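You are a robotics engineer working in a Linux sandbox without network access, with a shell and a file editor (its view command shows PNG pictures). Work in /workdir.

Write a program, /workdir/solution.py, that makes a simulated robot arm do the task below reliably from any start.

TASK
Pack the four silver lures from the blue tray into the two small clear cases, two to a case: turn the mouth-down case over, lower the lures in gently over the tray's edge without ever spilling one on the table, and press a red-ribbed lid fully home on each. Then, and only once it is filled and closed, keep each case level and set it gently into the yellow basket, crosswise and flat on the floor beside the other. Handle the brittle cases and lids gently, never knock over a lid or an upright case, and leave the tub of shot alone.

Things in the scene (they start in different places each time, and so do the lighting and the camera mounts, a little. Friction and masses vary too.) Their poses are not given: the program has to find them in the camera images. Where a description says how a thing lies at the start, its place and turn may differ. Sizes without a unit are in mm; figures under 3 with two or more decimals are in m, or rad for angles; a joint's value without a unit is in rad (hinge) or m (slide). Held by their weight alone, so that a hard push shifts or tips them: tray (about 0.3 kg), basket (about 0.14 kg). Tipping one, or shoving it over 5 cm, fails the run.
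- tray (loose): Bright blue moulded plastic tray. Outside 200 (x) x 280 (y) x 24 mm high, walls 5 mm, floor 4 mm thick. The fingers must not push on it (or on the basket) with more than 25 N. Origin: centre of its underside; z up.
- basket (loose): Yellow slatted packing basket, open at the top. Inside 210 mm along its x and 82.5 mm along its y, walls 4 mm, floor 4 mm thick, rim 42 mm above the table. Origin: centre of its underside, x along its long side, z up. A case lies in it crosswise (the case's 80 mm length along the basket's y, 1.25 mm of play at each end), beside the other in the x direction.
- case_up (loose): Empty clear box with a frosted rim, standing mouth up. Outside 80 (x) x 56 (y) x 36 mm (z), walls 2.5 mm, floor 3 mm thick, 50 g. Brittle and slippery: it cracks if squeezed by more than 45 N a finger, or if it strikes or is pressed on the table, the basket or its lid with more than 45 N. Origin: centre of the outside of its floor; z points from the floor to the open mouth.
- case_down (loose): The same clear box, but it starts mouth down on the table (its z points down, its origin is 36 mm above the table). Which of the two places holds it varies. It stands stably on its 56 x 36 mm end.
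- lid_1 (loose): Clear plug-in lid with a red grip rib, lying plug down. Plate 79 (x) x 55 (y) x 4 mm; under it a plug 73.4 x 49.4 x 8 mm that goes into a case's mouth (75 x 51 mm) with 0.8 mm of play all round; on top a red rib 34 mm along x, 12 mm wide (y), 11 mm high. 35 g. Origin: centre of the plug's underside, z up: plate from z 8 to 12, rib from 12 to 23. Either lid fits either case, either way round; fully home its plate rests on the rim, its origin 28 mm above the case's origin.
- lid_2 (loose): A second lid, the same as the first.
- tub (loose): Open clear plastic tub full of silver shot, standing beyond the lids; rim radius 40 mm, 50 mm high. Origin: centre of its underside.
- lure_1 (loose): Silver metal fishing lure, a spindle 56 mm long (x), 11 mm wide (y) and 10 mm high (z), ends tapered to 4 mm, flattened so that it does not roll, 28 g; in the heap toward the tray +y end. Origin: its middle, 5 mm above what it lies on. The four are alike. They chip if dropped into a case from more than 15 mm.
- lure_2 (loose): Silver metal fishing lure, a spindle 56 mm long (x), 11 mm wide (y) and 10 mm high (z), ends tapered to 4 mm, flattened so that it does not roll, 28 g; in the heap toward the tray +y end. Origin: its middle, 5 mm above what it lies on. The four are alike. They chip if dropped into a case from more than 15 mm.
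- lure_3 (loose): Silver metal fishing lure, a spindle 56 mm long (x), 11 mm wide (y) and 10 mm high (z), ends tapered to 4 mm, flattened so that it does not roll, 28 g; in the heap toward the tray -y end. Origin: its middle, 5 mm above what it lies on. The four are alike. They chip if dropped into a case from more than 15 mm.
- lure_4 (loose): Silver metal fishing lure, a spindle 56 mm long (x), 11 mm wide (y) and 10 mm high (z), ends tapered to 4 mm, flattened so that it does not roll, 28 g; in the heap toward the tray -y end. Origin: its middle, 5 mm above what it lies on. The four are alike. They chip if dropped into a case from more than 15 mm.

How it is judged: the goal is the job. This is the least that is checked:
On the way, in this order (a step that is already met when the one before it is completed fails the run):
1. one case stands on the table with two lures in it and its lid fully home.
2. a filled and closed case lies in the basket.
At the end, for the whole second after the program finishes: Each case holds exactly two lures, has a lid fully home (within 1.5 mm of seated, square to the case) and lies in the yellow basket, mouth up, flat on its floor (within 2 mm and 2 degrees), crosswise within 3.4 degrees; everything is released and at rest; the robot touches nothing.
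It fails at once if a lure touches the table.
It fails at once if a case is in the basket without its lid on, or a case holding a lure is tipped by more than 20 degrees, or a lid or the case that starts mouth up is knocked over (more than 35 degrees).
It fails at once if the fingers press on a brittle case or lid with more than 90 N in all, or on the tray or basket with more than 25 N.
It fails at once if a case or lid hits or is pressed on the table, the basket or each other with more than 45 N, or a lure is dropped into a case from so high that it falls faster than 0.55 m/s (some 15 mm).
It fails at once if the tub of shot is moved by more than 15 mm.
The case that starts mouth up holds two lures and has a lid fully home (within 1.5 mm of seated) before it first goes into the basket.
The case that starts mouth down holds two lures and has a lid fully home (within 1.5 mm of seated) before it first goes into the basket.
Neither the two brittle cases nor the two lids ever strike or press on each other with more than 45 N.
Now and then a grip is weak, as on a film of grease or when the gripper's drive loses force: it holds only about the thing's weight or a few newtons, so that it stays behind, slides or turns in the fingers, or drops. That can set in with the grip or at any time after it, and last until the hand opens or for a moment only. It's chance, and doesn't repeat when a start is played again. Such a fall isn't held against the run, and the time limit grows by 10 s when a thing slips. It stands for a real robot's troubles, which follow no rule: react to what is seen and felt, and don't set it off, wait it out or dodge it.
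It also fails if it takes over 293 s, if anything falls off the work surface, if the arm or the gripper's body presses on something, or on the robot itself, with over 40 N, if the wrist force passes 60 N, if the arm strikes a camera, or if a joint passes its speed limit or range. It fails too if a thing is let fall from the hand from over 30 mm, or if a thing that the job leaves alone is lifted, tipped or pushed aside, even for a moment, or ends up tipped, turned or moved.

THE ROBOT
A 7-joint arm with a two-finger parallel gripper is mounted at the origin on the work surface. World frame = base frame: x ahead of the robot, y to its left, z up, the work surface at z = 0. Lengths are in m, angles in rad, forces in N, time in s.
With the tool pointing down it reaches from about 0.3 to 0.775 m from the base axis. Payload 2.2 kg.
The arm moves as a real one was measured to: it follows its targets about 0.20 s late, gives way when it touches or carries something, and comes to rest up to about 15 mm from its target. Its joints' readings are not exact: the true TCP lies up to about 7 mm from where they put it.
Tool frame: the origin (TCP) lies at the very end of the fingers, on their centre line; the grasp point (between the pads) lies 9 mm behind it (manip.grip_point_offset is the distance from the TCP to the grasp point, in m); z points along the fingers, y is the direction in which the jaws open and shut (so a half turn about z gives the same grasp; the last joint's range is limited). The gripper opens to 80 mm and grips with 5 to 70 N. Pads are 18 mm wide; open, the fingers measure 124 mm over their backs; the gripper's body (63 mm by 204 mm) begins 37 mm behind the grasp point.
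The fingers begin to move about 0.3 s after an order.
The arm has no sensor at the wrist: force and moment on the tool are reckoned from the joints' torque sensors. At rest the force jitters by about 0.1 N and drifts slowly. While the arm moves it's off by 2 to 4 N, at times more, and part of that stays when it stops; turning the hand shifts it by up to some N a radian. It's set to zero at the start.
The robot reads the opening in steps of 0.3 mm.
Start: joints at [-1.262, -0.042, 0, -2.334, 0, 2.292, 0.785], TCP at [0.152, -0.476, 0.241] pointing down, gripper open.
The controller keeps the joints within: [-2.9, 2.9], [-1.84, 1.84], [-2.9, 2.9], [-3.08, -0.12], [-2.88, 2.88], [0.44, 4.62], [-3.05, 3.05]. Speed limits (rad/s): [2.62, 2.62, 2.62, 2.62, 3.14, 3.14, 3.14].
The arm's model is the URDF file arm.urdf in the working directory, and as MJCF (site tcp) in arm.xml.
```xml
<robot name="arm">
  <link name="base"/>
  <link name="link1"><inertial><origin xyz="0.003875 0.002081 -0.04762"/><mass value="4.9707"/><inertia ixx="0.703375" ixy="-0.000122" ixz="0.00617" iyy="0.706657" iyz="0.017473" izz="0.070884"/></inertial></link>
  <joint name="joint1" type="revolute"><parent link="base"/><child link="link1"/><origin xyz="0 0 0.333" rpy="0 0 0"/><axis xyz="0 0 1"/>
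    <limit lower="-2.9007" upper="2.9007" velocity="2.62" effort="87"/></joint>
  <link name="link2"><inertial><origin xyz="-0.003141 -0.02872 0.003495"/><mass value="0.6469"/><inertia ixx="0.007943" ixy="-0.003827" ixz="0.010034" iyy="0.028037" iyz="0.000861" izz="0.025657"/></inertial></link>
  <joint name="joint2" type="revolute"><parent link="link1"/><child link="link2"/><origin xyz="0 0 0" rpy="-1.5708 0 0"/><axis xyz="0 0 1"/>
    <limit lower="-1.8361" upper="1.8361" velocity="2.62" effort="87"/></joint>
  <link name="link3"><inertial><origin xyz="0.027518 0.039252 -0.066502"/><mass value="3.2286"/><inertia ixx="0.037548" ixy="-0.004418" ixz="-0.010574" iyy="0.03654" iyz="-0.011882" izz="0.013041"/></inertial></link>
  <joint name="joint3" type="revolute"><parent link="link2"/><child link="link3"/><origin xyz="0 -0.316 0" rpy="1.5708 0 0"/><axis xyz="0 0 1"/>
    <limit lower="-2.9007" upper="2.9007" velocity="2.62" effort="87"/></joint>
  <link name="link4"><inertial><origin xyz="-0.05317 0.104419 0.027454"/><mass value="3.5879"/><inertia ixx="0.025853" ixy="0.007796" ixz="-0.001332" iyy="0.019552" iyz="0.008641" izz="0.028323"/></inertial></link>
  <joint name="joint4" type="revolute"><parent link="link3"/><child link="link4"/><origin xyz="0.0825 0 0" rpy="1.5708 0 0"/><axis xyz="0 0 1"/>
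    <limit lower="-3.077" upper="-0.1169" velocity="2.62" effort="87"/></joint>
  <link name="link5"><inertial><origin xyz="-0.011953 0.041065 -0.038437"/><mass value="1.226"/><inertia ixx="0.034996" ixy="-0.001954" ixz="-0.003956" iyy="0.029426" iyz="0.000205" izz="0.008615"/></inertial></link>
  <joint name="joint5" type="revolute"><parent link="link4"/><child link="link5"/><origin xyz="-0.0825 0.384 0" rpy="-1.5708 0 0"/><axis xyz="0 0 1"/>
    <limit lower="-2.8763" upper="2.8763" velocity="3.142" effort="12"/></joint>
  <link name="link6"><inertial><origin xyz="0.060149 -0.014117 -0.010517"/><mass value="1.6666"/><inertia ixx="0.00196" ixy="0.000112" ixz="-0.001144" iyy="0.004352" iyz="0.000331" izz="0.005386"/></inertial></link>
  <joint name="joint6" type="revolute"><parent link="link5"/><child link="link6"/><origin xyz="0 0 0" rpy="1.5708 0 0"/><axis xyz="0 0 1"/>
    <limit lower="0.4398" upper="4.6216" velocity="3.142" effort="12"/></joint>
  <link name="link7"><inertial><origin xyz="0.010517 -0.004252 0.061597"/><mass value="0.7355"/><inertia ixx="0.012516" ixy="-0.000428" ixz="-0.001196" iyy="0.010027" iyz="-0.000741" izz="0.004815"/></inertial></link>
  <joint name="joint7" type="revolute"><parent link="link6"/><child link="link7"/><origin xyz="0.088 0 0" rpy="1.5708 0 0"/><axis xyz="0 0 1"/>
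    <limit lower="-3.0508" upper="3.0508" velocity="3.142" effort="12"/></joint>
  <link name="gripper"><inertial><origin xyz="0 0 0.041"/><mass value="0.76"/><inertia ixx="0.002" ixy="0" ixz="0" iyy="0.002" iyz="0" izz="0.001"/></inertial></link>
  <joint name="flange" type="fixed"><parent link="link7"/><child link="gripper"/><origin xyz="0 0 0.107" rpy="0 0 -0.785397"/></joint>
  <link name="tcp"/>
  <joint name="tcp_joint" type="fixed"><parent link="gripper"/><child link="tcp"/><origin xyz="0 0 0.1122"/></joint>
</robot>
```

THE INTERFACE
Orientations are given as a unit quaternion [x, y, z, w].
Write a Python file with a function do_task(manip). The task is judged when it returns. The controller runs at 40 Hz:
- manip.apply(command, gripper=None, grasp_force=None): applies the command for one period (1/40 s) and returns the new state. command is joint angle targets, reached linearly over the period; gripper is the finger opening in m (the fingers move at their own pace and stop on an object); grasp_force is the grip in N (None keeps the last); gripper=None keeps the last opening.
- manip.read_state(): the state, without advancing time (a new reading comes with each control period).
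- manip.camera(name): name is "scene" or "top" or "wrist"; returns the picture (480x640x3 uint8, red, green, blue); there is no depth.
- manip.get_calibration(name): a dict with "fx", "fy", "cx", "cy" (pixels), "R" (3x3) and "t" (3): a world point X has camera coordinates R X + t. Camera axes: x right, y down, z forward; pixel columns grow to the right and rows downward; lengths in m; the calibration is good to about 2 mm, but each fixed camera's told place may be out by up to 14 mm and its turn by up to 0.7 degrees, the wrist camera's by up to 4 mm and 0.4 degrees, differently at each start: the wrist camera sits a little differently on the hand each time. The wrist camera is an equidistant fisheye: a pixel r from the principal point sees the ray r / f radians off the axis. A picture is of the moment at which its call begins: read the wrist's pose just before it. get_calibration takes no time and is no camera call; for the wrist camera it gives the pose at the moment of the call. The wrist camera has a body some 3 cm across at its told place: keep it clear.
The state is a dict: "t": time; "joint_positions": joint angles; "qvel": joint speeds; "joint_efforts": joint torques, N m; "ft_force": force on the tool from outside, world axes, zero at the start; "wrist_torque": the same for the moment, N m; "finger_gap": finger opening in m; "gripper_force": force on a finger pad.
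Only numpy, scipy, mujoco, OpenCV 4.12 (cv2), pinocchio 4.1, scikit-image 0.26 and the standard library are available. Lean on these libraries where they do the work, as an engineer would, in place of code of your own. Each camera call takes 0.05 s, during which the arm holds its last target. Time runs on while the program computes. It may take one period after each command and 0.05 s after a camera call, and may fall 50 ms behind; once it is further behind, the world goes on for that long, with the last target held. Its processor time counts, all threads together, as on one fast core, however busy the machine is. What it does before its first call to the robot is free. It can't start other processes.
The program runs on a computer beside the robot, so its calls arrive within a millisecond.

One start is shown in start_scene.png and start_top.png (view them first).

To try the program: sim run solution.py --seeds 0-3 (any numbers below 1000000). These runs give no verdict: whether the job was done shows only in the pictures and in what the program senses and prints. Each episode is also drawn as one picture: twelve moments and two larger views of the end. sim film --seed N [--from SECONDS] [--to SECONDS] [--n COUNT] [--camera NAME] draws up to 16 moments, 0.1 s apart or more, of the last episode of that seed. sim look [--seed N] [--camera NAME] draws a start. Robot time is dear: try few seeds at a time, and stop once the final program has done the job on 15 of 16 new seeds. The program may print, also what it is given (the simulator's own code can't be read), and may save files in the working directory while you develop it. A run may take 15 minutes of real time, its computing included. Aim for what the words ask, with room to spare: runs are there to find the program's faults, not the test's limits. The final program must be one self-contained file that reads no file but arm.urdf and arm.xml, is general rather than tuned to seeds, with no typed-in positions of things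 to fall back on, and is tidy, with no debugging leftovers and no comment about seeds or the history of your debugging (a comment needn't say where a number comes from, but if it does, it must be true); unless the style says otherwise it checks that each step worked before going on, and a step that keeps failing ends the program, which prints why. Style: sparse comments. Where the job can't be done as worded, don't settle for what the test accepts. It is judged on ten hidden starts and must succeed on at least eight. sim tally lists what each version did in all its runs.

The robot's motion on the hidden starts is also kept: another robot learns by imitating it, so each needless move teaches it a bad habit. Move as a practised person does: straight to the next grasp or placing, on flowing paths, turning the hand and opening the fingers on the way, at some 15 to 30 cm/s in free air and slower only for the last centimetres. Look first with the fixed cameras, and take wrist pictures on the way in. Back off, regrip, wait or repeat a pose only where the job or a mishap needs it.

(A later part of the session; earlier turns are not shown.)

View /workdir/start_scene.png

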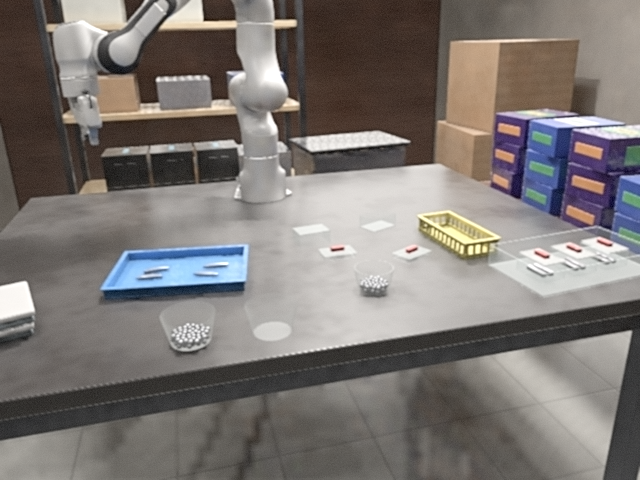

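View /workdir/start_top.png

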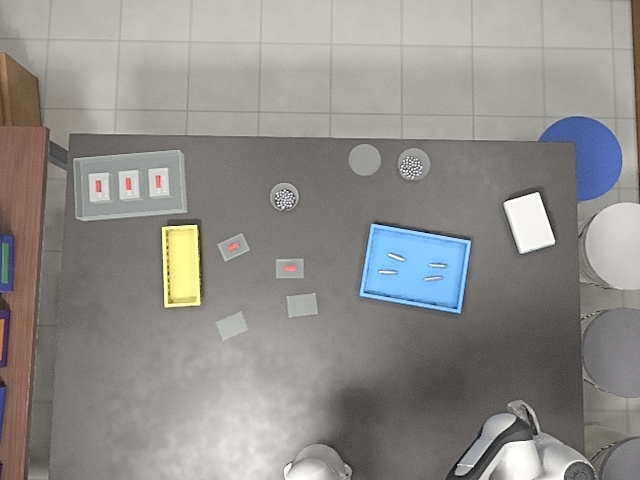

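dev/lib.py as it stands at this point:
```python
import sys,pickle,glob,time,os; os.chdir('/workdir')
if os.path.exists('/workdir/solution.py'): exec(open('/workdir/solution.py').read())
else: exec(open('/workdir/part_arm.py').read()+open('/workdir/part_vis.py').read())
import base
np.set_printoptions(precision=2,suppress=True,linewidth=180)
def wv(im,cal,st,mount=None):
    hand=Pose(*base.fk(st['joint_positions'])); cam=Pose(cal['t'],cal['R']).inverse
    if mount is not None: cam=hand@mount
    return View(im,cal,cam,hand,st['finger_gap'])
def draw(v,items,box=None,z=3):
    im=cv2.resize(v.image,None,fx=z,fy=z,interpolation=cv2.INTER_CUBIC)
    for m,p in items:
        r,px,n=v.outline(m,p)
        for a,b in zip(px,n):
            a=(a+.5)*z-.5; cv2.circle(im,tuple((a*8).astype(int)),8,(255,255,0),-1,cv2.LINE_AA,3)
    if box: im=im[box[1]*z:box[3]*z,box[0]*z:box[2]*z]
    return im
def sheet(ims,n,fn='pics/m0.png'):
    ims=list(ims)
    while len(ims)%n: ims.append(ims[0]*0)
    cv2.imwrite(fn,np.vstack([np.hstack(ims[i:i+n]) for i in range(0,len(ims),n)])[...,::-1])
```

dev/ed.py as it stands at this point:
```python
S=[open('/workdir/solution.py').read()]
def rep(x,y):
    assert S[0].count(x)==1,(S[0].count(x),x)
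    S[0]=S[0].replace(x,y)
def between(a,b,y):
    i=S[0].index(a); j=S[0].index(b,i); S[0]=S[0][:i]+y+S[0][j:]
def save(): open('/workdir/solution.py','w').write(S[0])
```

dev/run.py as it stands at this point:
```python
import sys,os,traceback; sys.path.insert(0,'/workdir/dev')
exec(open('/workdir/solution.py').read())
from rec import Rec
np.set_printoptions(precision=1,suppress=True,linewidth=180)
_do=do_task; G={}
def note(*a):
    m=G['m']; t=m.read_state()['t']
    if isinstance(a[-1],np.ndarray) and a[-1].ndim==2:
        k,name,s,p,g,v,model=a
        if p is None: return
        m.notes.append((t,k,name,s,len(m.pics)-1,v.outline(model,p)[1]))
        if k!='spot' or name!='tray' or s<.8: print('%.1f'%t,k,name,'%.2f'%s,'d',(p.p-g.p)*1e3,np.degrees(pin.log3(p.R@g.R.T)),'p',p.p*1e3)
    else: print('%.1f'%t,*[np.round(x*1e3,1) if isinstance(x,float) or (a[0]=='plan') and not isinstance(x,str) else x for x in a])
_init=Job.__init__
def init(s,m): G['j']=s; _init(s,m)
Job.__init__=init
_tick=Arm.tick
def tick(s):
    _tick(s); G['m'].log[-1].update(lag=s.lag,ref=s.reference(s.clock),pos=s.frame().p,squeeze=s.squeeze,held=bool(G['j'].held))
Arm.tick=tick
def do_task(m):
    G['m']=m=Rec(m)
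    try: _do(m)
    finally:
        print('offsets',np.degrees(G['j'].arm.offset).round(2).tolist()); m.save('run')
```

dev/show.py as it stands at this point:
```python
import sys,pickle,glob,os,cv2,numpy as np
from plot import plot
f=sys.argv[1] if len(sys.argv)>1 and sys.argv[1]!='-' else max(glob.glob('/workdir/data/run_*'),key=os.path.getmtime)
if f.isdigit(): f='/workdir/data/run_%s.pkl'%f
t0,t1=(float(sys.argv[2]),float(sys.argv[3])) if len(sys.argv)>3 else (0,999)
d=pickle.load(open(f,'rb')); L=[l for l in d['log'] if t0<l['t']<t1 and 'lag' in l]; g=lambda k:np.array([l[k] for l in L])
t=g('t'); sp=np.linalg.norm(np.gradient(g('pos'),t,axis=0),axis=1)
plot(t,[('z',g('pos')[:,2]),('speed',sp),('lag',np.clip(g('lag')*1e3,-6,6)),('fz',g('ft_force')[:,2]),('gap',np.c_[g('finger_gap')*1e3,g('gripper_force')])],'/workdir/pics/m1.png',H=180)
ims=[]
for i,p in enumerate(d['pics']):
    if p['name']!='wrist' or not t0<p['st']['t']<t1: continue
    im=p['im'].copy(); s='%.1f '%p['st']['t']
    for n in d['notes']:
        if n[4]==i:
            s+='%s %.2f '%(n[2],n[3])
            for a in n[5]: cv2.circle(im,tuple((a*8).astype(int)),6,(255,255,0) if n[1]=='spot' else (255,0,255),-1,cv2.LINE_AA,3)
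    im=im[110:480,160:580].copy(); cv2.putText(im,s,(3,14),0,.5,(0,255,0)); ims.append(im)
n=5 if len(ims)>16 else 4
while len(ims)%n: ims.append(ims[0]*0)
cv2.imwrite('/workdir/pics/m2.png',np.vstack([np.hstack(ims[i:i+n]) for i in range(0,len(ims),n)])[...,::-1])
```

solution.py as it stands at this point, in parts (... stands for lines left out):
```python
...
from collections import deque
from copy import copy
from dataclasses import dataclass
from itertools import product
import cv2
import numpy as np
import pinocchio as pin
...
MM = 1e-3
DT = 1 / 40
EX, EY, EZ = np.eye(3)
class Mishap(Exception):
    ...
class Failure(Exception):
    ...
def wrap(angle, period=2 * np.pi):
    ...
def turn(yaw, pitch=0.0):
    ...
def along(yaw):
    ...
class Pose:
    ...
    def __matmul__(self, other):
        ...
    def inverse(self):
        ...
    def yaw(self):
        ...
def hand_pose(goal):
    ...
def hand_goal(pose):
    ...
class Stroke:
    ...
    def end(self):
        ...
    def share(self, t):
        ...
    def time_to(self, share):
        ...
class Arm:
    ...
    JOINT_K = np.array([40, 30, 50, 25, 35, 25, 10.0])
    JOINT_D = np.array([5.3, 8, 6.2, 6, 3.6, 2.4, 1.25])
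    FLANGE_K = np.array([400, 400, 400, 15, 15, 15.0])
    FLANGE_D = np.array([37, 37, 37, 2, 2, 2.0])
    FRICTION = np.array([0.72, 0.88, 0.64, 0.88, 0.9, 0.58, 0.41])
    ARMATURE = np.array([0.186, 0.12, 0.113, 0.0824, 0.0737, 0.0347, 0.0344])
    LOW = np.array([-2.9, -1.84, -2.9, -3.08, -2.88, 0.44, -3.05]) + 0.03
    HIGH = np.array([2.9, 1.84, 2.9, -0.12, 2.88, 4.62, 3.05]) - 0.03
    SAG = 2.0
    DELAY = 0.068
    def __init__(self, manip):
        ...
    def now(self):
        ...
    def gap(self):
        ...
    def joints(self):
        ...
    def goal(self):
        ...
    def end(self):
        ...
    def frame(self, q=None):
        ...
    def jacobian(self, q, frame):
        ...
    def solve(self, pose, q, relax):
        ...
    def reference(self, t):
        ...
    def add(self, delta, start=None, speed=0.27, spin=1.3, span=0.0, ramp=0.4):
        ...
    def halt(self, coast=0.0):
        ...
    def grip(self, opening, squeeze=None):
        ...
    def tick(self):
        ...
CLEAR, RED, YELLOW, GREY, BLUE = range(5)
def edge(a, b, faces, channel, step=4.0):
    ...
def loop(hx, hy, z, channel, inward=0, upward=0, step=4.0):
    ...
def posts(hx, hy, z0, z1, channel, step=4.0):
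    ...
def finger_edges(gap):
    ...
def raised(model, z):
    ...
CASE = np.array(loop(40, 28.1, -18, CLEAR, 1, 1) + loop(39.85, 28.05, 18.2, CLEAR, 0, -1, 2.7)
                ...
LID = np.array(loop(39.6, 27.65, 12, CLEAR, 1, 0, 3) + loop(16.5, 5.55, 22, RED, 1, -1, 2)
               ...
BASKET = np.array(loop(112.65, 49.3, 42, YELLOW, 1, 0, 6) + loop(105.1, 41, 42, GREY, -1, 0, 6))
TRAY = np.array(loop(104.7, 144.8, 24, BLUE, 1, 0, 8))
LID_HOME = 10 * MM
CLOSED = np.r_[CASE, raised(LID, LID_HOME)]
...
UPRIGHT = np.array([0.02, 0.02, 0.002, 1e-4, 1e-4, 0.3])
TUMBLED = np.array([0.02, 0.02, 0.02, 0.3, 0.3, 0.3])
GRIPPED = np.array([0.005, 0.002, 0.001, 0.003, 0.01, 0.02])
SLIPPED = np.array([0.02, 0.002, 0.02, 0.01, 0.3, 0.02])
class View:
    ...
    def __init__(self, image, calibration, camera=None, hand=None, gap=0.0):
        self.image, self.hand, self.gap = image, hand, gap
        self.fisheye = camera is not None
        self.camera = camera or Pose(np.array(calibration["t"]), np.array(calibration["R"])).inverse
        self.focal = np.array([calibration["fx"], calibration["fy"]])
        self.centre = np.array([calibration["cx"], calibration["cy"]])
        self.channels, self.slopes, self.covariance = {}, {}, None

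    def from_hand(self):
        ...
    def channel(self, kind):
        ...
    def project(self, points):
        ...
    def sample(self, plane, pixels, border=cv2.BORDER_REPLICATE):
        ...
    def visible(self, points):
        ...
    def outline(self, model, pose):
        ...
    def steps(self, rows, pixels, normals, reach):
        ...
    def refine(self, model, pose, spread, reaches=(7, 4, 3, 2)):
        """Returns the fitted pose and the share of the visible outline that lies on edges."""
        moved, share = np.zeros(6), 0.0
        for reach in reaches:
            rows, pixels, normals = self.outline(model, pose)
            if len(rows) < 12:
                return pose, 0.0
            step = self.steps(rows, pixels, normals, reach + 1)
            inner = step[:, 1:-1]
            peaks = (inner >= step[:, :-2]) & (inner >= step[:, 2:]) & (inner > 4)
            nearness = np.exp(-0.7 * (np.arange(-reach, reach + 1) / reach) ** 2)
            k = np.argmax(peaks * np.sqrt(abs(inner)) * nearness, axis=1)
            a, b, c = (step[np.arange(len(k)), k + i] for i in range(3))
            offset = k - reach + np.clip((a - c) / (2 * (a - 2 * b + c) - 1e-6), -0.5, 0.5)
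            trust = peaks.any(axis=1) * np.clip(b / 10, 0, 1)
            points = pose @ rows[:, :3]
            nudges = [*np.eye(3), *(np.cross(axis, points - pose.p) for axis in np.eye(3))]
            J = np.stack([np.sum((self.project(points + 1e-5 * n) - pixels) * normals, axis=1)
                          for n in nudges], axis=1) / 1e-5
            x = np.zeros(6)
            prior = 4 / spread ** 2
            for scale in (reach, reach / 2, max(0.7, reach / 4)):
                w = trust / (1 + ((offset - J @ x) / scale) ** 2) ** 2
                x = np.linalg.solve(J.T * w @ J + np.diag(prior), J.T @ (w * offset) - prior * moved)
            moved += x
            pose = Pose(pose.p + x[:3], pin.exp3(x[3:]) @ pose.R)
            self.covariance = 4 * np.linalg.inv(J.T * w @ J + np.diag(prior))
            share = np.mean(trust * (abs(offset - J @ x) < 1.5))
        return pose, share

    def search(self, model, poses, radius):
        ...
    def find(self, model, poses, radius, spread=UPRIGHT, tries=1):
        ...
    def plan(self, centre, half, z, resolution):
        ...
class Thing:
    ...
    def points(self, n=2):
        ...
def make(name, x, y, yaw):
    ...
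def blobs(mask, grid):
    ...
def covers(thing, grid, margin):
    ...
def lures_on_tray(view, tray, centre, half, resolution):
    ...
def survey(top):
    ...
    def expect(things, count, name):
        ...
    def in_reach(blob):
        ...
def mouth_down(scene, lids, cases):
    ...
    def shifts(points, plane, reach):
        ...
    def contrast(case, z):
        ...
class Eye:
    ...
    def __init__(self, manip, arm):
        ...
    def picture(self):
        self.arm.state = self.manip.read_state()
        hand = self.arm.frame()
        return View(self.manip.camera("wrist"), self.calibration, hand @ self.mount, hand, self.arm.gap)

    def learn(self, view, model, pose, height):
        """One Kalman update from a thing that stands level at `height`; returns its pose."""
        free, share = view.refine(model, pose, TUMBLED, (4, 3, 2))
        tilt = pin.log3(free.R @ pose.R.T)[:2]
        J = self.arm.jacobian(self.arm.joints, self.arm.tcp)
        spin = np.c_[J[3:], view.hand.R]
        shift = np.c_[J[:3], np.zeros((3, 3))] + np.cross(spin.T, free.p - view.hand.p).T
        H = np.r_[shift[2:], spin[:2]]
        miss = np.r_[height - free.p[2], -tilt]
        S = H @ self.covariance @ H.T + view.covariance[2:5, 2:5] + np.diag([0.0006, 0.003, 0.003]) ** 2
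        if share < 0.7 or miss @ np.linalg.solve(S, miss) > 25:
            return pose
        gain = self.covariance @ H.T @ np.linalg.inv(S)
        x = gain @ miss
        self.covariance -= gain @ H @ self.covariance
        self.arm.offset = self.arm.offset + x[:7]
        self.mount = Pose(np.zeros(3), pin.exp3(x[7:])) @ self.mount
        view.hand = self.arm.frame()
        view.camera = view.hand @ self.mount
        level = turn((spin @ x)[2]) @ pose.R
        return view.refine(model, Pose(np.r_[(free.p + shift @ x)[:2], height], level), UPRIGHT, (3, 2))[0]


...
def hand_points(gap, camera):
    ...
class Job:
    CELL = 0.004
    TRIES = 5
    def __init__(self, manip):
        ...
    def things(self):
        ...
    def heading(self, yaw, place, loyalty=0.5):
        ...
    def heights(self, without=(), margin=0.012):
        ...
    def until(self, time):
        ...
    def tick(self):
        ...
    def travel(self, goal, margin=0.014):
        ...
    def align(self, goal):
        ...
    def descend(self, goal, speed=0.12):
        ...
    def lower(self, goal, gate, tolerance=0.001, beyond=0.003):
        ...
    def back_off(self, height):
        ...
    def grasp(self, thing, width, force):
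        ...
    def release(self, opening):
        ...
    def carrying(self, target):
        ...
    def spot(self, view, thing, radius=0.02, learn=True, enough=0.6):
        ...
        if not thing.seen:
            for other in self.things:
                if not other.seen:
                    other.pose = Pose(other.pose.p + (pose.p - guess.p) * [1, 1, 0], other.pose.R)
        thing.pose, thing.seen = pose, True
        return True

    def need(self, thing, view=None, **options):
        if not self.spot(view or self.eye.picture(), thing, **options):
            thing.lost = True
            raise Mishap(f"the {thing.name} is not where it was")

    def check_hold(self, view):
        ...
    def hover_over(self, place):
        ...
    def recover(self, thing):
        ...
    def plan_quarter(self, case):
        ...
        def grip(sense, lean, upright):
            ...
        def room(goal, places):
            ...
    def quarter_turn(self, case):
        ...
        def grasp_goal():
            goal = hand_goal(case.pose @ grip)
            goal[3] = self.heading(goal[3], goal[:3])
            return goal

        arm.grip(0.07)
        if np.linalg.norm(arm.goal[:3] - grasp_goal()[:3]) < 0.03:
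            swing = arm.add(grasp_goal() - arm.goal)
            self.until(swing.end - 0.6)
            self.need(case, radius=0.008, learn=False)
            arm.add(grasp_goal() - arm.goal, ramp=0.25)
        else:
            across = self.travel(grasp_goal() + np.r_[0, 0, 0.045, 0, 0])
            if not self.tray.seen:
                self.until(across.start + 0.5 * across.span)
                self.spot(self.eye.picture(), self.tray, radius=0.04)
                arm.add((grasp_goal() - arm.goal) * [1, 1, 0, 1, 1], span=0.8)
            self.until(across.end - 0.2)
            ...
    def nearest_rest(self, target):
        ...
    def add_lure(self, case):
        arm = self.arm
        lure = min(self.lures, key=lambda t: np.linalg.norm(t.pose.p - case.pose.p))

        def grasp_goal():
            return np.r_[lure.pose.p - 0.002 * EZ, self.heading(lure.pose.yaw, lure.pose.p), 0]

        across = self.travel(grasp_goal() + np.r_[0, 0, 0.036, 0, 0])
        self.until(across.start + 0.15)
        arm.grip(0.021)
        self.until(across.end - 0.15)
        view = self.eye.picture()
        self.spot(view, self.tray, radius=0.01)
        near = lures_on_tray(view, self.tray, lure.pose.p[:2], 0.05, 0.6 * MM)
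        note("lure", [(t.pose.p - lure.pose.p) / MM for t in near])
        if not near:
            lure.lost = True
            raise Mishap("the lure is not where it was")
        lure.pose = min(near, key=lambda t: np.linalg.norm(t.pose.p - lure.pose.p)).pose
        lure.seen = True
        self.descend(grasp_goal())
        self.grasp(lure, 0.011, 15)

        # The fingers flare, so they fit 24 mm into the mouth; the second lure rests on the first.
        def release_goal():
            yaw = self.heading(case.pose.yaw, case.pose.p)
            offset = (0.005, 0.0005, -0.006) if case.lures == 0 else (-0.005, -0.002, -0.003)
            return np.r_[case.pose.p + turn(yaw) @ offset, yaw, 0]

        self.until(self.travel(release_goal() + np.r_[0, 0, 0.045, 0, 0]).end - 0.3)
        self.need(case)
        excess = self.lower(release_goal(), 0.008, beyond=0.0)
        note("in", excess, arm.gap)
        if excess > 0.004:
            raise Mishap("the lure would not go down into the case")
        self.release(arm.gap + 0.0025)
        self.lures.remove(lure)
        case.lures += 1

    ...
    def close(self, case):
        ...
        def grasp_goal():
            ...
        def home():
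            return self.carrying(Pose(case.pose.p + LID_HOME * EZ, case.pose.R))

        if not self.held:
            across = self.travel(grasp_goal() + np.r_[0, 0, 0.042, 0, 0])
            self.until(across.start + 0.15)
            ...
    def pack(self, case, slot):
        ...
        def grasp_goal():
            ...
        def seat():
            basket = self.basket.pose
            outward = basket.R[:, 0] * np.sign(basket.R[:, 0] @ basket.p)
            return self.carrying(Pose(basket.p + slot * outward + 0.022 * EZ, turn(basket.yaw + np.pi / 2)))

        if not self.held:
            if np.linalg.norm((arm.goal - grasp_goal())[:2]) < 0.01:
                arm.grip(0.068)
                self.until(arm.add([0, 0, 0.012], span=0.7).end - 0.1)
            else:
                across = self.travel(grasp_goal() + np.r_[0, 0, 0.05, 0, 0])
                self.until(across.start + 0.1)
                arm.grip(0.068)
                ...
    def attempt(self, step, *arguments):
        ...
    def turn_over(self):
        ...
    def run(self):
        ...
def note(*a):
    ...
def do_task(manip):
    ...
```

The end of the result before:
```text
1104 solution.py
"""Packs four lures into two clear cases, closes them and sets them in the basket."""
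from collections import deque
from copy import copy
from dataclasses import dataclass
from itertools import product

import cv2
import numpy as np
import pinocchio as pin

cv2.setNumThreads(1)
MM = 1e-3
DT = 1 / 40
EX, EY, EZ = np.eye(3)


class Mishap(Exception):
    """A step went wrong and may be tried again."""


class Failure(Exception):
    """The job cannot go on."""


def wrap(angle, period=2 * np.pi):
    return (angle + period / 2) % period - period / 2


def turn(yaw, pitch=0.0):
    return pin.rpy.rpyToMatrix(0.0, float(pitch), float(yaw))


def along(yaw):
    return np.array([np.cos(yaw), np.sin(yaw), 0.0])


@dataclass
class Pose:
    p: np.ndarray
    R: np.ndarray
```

```bash
cd /workdir; cat > dev/t5.py <<'E'
from lib import *
mp,mR,off=pickle.load(open('data/mount0.pkl','rb')); mt=Pose(mp,mR)
d=pickle.load(open('data/run_19073.pkl','rb')); W=[p for p in d['pics'] if p['name']=='wrist']
P=lambda x,y,z,a,b=0:Pose(np.array([x,y,z]),turn(a,b))
for i,m,g in ((1,TRAY,P(.469,-.2668,0,np.radians(161.21))),(6,TRAY,P(.469,-.2668,0,np.radians(161.21))),(8,TRAY,P(.469,-.2668,0,np.radians(161.21))),(2,CASE,P(.446,.045,.018,1.35,np.pi)),(4,CASE,P(.446,.045,.04,1.35,-np.pi/2)),(7,CASE,P(.446,.045,.018,1.35))):
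    w=W[i]; print(i,w['st']['t'],base.jac(w['st']['joint_positions'])@w['st']['qvel'])
    for lat in (0,.01,.02):
        v=wv(w['im'],w['cal'],dict(w['st'],joint_positions=w['st']['joint_positions']+off-lat*w['st']['qvel']),mt)
        q,s=v.find(m,[g],.01,TUMBLED); print('  ',lat,q.p*1e3,np.degrees(pin.log3(q.R@g.R.T)),round(s,2),np.sqrt(np.diag(v.covariance))*[1e3,1e3,1e3,57,57,57])
w=W[0]; hand=Pose(*base.fk(w['st']['joint_positions'])); told=hand.inverse@Pose(w['cal']['t'],w['cal']['R']).inverse
v=View(w['im'],w['cal'],told); f,s=v.find(finger_edges(w['st']['finger_gap']),[P(0,0,0,0)],.008,np.array([0.005, 0.005, 0.005, 0.002, 0.002, 0.005])); m=f.inverse@told
e=m@mt.inverse; print(e.p*1e3,np.degrees(pin.log3(e.R)))
E
python3 dev/t5.py
```

```text
1 1.3 [ 0.13  0.23 -0.08 -0.15 -0.32  1.18]
   0 [ 469.48 -266.76    0.88] [ 0.14 -0.3   0.02] 1.0 [0.68 0.59 7.72 3.89 0.98 0.46]
   0.01 [ 467.97 -271.34    0.93] [ 0.25 -0.13 -0.65] 1.0 [0.65 0.59 7.71 3.88 1.01 0.45]
   0.02 [ 466.4  -275.92    0.95] [ 0.38  0.05 -1.31] 1.0 [0.63 0.58 7.72 3.88 1.06 0.43]
6 13.2 [-0.   -0.14 -0.03  0.34 -0.05 -0.  ]
   0 [ 469.12 -266.9     0.33] [-0.14 -0.13  0.06] 1.0 [3.69 1.17 4.23 4.11 5.45 0.9 ]
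   0.01 [ 469.08 -265.68    0.96] [-0.35 -0.11  0.06] 1.0 [3.72 1.17 4.23 4.12 5.48 0.92]
   0.02 [ 469.1  -264.45    1.66] [-0.5  -0.    0.05] 1.0 [3.72 1.18 4.22 4.11 5.47 0.94]
8 18.45 [ 0.03 -0.14 -0.02  0.    0.01 -0.16]
   0 [ 469.   -266.81    0.26] [0.07 0.28 0.02] 1.0 [5.01 1.92 1.   1.53 5.08 0.43]
   0.01 [ 468.83 -265.55    0.5 ] [0.07 0.32 0.1 ] 1.0 [4.98 1.91 1.01 1.51 5.05 0.43]
   0.02 [ 468.57 -264.24    0.71] [0.06 0.25 0.19] 1.0 [5.01 1.91 1.02 1.51 5.09 0.43]
2 2.75 [ 0.1   0.17 -0.04  0.26 -0.08  0.87]
   0 [447.14  45.87  19.32] [ 0.47 -0.43 -0.67] 0.81 [0.18 0.2  0.63 0.52 0.45 0.31]
   0.01 [446.42  43.93  19.57] [ 0.33 -0.39 -1.17] 0.81 [0.18 0.2  0.63 0.53 0.46 0.31]
   0.02 [445.67  41.99  19.84] [ 0.19 -0.34 -1.66] 0.81 [0.18 0.2  0.63 0.52 0.46 0.31]
4 7.85 [-0.02 -0.    0.01  1.38 -0.12 -0.38]
   0 [442.76  42.77  40.33] [ 0.26  0.08 -0.69] 0.9 [0.17 0.16 0.73 0.33 0.34 0.6 ]
   0.01 [442.86  42.53  40.24] [-0.54  0.15 -0.48] 0.9 [0.17 0.16 0.73 0.33 0.35 0.6 ]
   0.02 [443.04  42.36  40.2 ] [-1.32  0.2  -0.26] 0.9 [0.17 0.16 0.73 0.33 0.35 0.59]
7 15.35 [-0.03  0.26  0.    0.01 -0.01 -0.01]
   0 [442.69  40.35  17.47] [ 0.4   0.43 -1.28] 0.94 [0.33 0.15 0.41 0.54 1.48 0.25]
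   0.01 [442.94  37.79  17.45] [ 0.41  0.44 -1.27] 0.94 [0.33 0.15 0.41 0.54 1.47 0.25]
   0.02 [443.19  35.22  17.43] [ 0.41  0.43 -1.26] 0.94 [0.33 0.15 0.41 0.54 1.48 0.25]
[ 0.11  0.01 -0.15] [ 0.23 -0.11  0.1 ]
```

```bash
cd /workdir/dev; python3 - <<'E'
from ed import *
rep("self.covariance = 4 * np.linalg.inv","self.covariance = np.linalg.inv")
rep('''        return View(self.manip.camera("wrist"), self.calibration, hand @ self.mount, hand, self.arm.gap)
''','''        view = View(self.manip.camera("wrist"), self.calibration, hand @ self.mount, hand, self.arm.gap)
        view.readings = self.arm.state["joint_positions"]
        return view
''')
rep("J = self.arm.jacobian(self.arm.joints, self.arm.tcp)\n        spin","J = self.arm.jacobian(view.readings + self.arm.offset, self.arm.tcp)\n        spin")
rep("view.hand = self.arm.frame()\n","view.hand = self.arm.frame(view.readings + self.arm.offset)\n")
rep("self.channels, self.slopes, self.covariance = {}, {}, None","self.channels, self.slopes = {}, {}\n        self.covariance = self.readings = None")
rep('''            if not self.tray.seen:
                self.until(across.start + 0.5 * across.span)
                self.spot(self.eye.picture(), self.tray, radius=0.04)
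                arm.add((grasp_goal() - arm.goal) * [1, 1, 0, 1, 1], span=0.8)
''','''            if not case.seen:
                for share in (0.4, 0.58, 0.76):
                    self.until(across.start + share * across.span)
                    self.glance()
                arm.add((grasp_goal() - arm.goal) * [1, 1, 0, 1, 1], span=0.6)
''')
rep('''    def need(self,''','''    def glance(self):
        """Takes a picture in passing and updates all that is well in view."""
        view = self.eye.picture()
        for thing in (self.tray, self.basket, *self.lids, *self.cases):
            if np.mean(view.visible(thing.pose @ thing.model[::4, :3])) > 0.7:
                self.spot(view, thing, radius=0.035 if thing is self.tray else 0.025, enough=0.75)
                self.tick()

    def need(self,''')
rep("(0.005, 0.0005, -0.006) if case.lures == 0 else (-0.005, -0.002, -0.003)","(0.005, 0.0007, -0.0045) if case.lures == 0 else (-0.005, -0.0015, -0.002)")
rep("so they fit 24 mm into","so they fit only 23 mm into")
rep('''        self.release(arm.gap + 0.0025)
''','''        self.release(arm.gap + 0.002)
        self.until(arm.clock + 0.05)
        if arm.state["gripper_force"] > 1:
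            arm.grip(arm.gap - 0.001)
            self.until(arm.clock + 0.4)
''')
rep('''        self.until(across.start + 0.15)
        arm.grip(0.021)''','''        self.until(across.start + 0.1)
        arm.grip(0.021)''')
save()
E
cd ..; sim run dev/run.py --seeds 0; python3 dev/show.py
```

```text
seed 0: ran (60.59 s, 0.84 s of it while the program computed)
  peaks (forces smoothed over 0.04 s; joint_speed as a share of its limit): {'wrist_N': 9.81, 'joint_speed': 0.75}
  printed:
    0.4 plan 15.0 [  -3.8  -15.3   14.8 1325.8 -785.4] [452.9  51.8  40. ] [452.9  51.8  18. ]
    2.0 spot lid 1.00 d [-5.3  1.5  0.8] [0.  0.  1.2] p [521.7 183.5   0.8]
    2.0 spot case 0.92 d [ 3.3 -1.7  1. ] [0.  0.  1.2] p [444.4  46.8  19. ]
    2.4 spot lid 1.00 d [ 1.4  4.4 -2.3] [-0.   0.   1.3] p [674.7 -55.1  -2.3]
    2.4 spot case 0.93 d [ 0.6 -0.4  0.9] [ 0.  0. -0.] p [445.3  46.2  18.9]
    2.8 spot case 0.91 d [ 0.3 -0.6  1.2] [ 0.  -0.   0.2] p [445.8  45.   19.2]
    5.4 hold case 0.69 d [-5.2 -0.2  0.3] [-0.   0.  -0.4] p [ 8.3 -0.2  9.4]
    5.5 slid case 0.96 d [-3.6 -0.3  2.7] [-0.1 -4.1 -0.5] p [ 9.8 -0.3 11.8]
    6.7 set 1.9
    7.1 plan 15.0 [   0.9    4.1   57.  1348.3 -959.9] [447.   45.3  18. ] [447.   45.3  40. ]
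    8.2 spot case 0.88 d [-1.1 -0.8  0.1] [-0.   0.  -0.5] p [445.9  44.5  40.1]
    10.7 hold case 1.00 d [-0.9  0.   0.1] [ 0.  -0.  -0.2] p [-17.9   0.    6.5]
    11.7 set 0.4
    13.6 lure [array([ 1.9, -7.1,  0. ])]
    15.7 spot case 0.95 d [-1.1  0.  -0.9] [ 0.  -0.  -0.6] p [445.9  44.8  17.1]
    16.9 in -0.0 10.8
    18.8 lure [array([ 0.3, -8.8,  0. ])]
    21.1 spot case 1.00 d [-0.2  0.4 -0.7] [-0.   0.  -0.1] p [445.9  44.9  17.3]
    22.2 in 0.7 10.8
    24.5 lure [array([-41.8,   5.3,   0. ]), array([ 2.6, -6.5,  0. ])]
    27.4 spot case 0.90 d [-0.1 -1.6 -0.3] [ 0.  -0.   0.5] p [629.1  71.2  17.7]
    28.5 in -0.1 10.2
    31.1 lure [array([ 3. , -4.7,  0. ])]
    34.0 spot case 0.93 d [-0.1  0.2 -0.1] [ 0.   0.  -0.1] p [628.8  71.1  17.9]
    35.1 in 1.1 10.8
    36.6 spot lid 1.00 d [ 5.  -0.6  0.7] [-0.   0.  -0.4] p [526.8 182.4   0.7]
    38.6 hold lid 0.94 d [-0.  -0.   0.2] [-0.  0.  0.] p [ 0.  -0.  14.3]
    38.6 spot case 0.95 d [-0.2  1.4  0.9] [-0.  -0.  -0.8] p [445.6  46.7  18.9]
    40.0 lid -0.7 [-1.  -0.2 -2.1]
    42.1 spot lid 0.85 d [ 1.4 -2.2  0.8] [-0.  -0.  -0.7] p [676.5 -57.3   0.8]
    44.0 hold lid 0.92 d [-0.4 -0.   0.4] [-0.  0. -0.] p [-0.3 -0.  14.4]
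    44.0 spot case 0.93 d [ 0.1  0.8 -0.5] [ 0.  -0.  -0.3] p [629.4  71.6  17.5]
    45.5 lid 0.4 [-0.7  0.1 -2.3]
    47.0 spot case 0.61 d [2.3 0.8 0.1] [-0.  -0.   0.1] p [631.6  72.4  18.1]
    49.2 hold case 0.64 d [-1.4  0.5  0.5] [ 0.  -0.2  0.1] p [-1.6  0.5 -0.9]
    49.3 slid case 0.57 d [-2.   1.7  1.8] [0.1 0.3 0.2] p [-2.2  1.7  0.4]
    49.3 spot basket 0.95 d [-0.8  3.1 -0.2] [0.  0.  0.4] p [554.3 340.1  -0.2]
    51.2 basket 0.0 [-0.5 -0.3 -2.1]
    53.4 spot case 0.76 d [ 2.5  0.3 -0.3] [-0.  -0.  -0.1] p [448.1  47.   17.7]
    55.9 hold case 0.59 d [-0.9 -0.3  0.2] [ 0.  -0.5 -0.2] p [-1.1 -0.3 -1.4]
    56.0 slid case 0.66 d [-17.5   2.8  -4.1] [ -0.  -31.9  -0.1] p [-17.7   2.8  -5.7]
    56.0 spot basket 0.92 d [-0.5  0.  -0.7] [ 0. -0. -0.] p [554.1 339.6  -0.7]
    57.9 basket 0.5 [-0.5 -0.4 -2.2]
    offsets [0.0, 0.15, 0.09, -0.14, 1.08, -0.35, -0.0]
    saved /workdir/data/run_19073.pkl
seed 0 drawn, picture: /workdir/pics/film_19_0.png
1 run
```

View /workdir/pics/m2.png

View /workdir/pics/m1.png

View /workdir/pics/film_19_0.png

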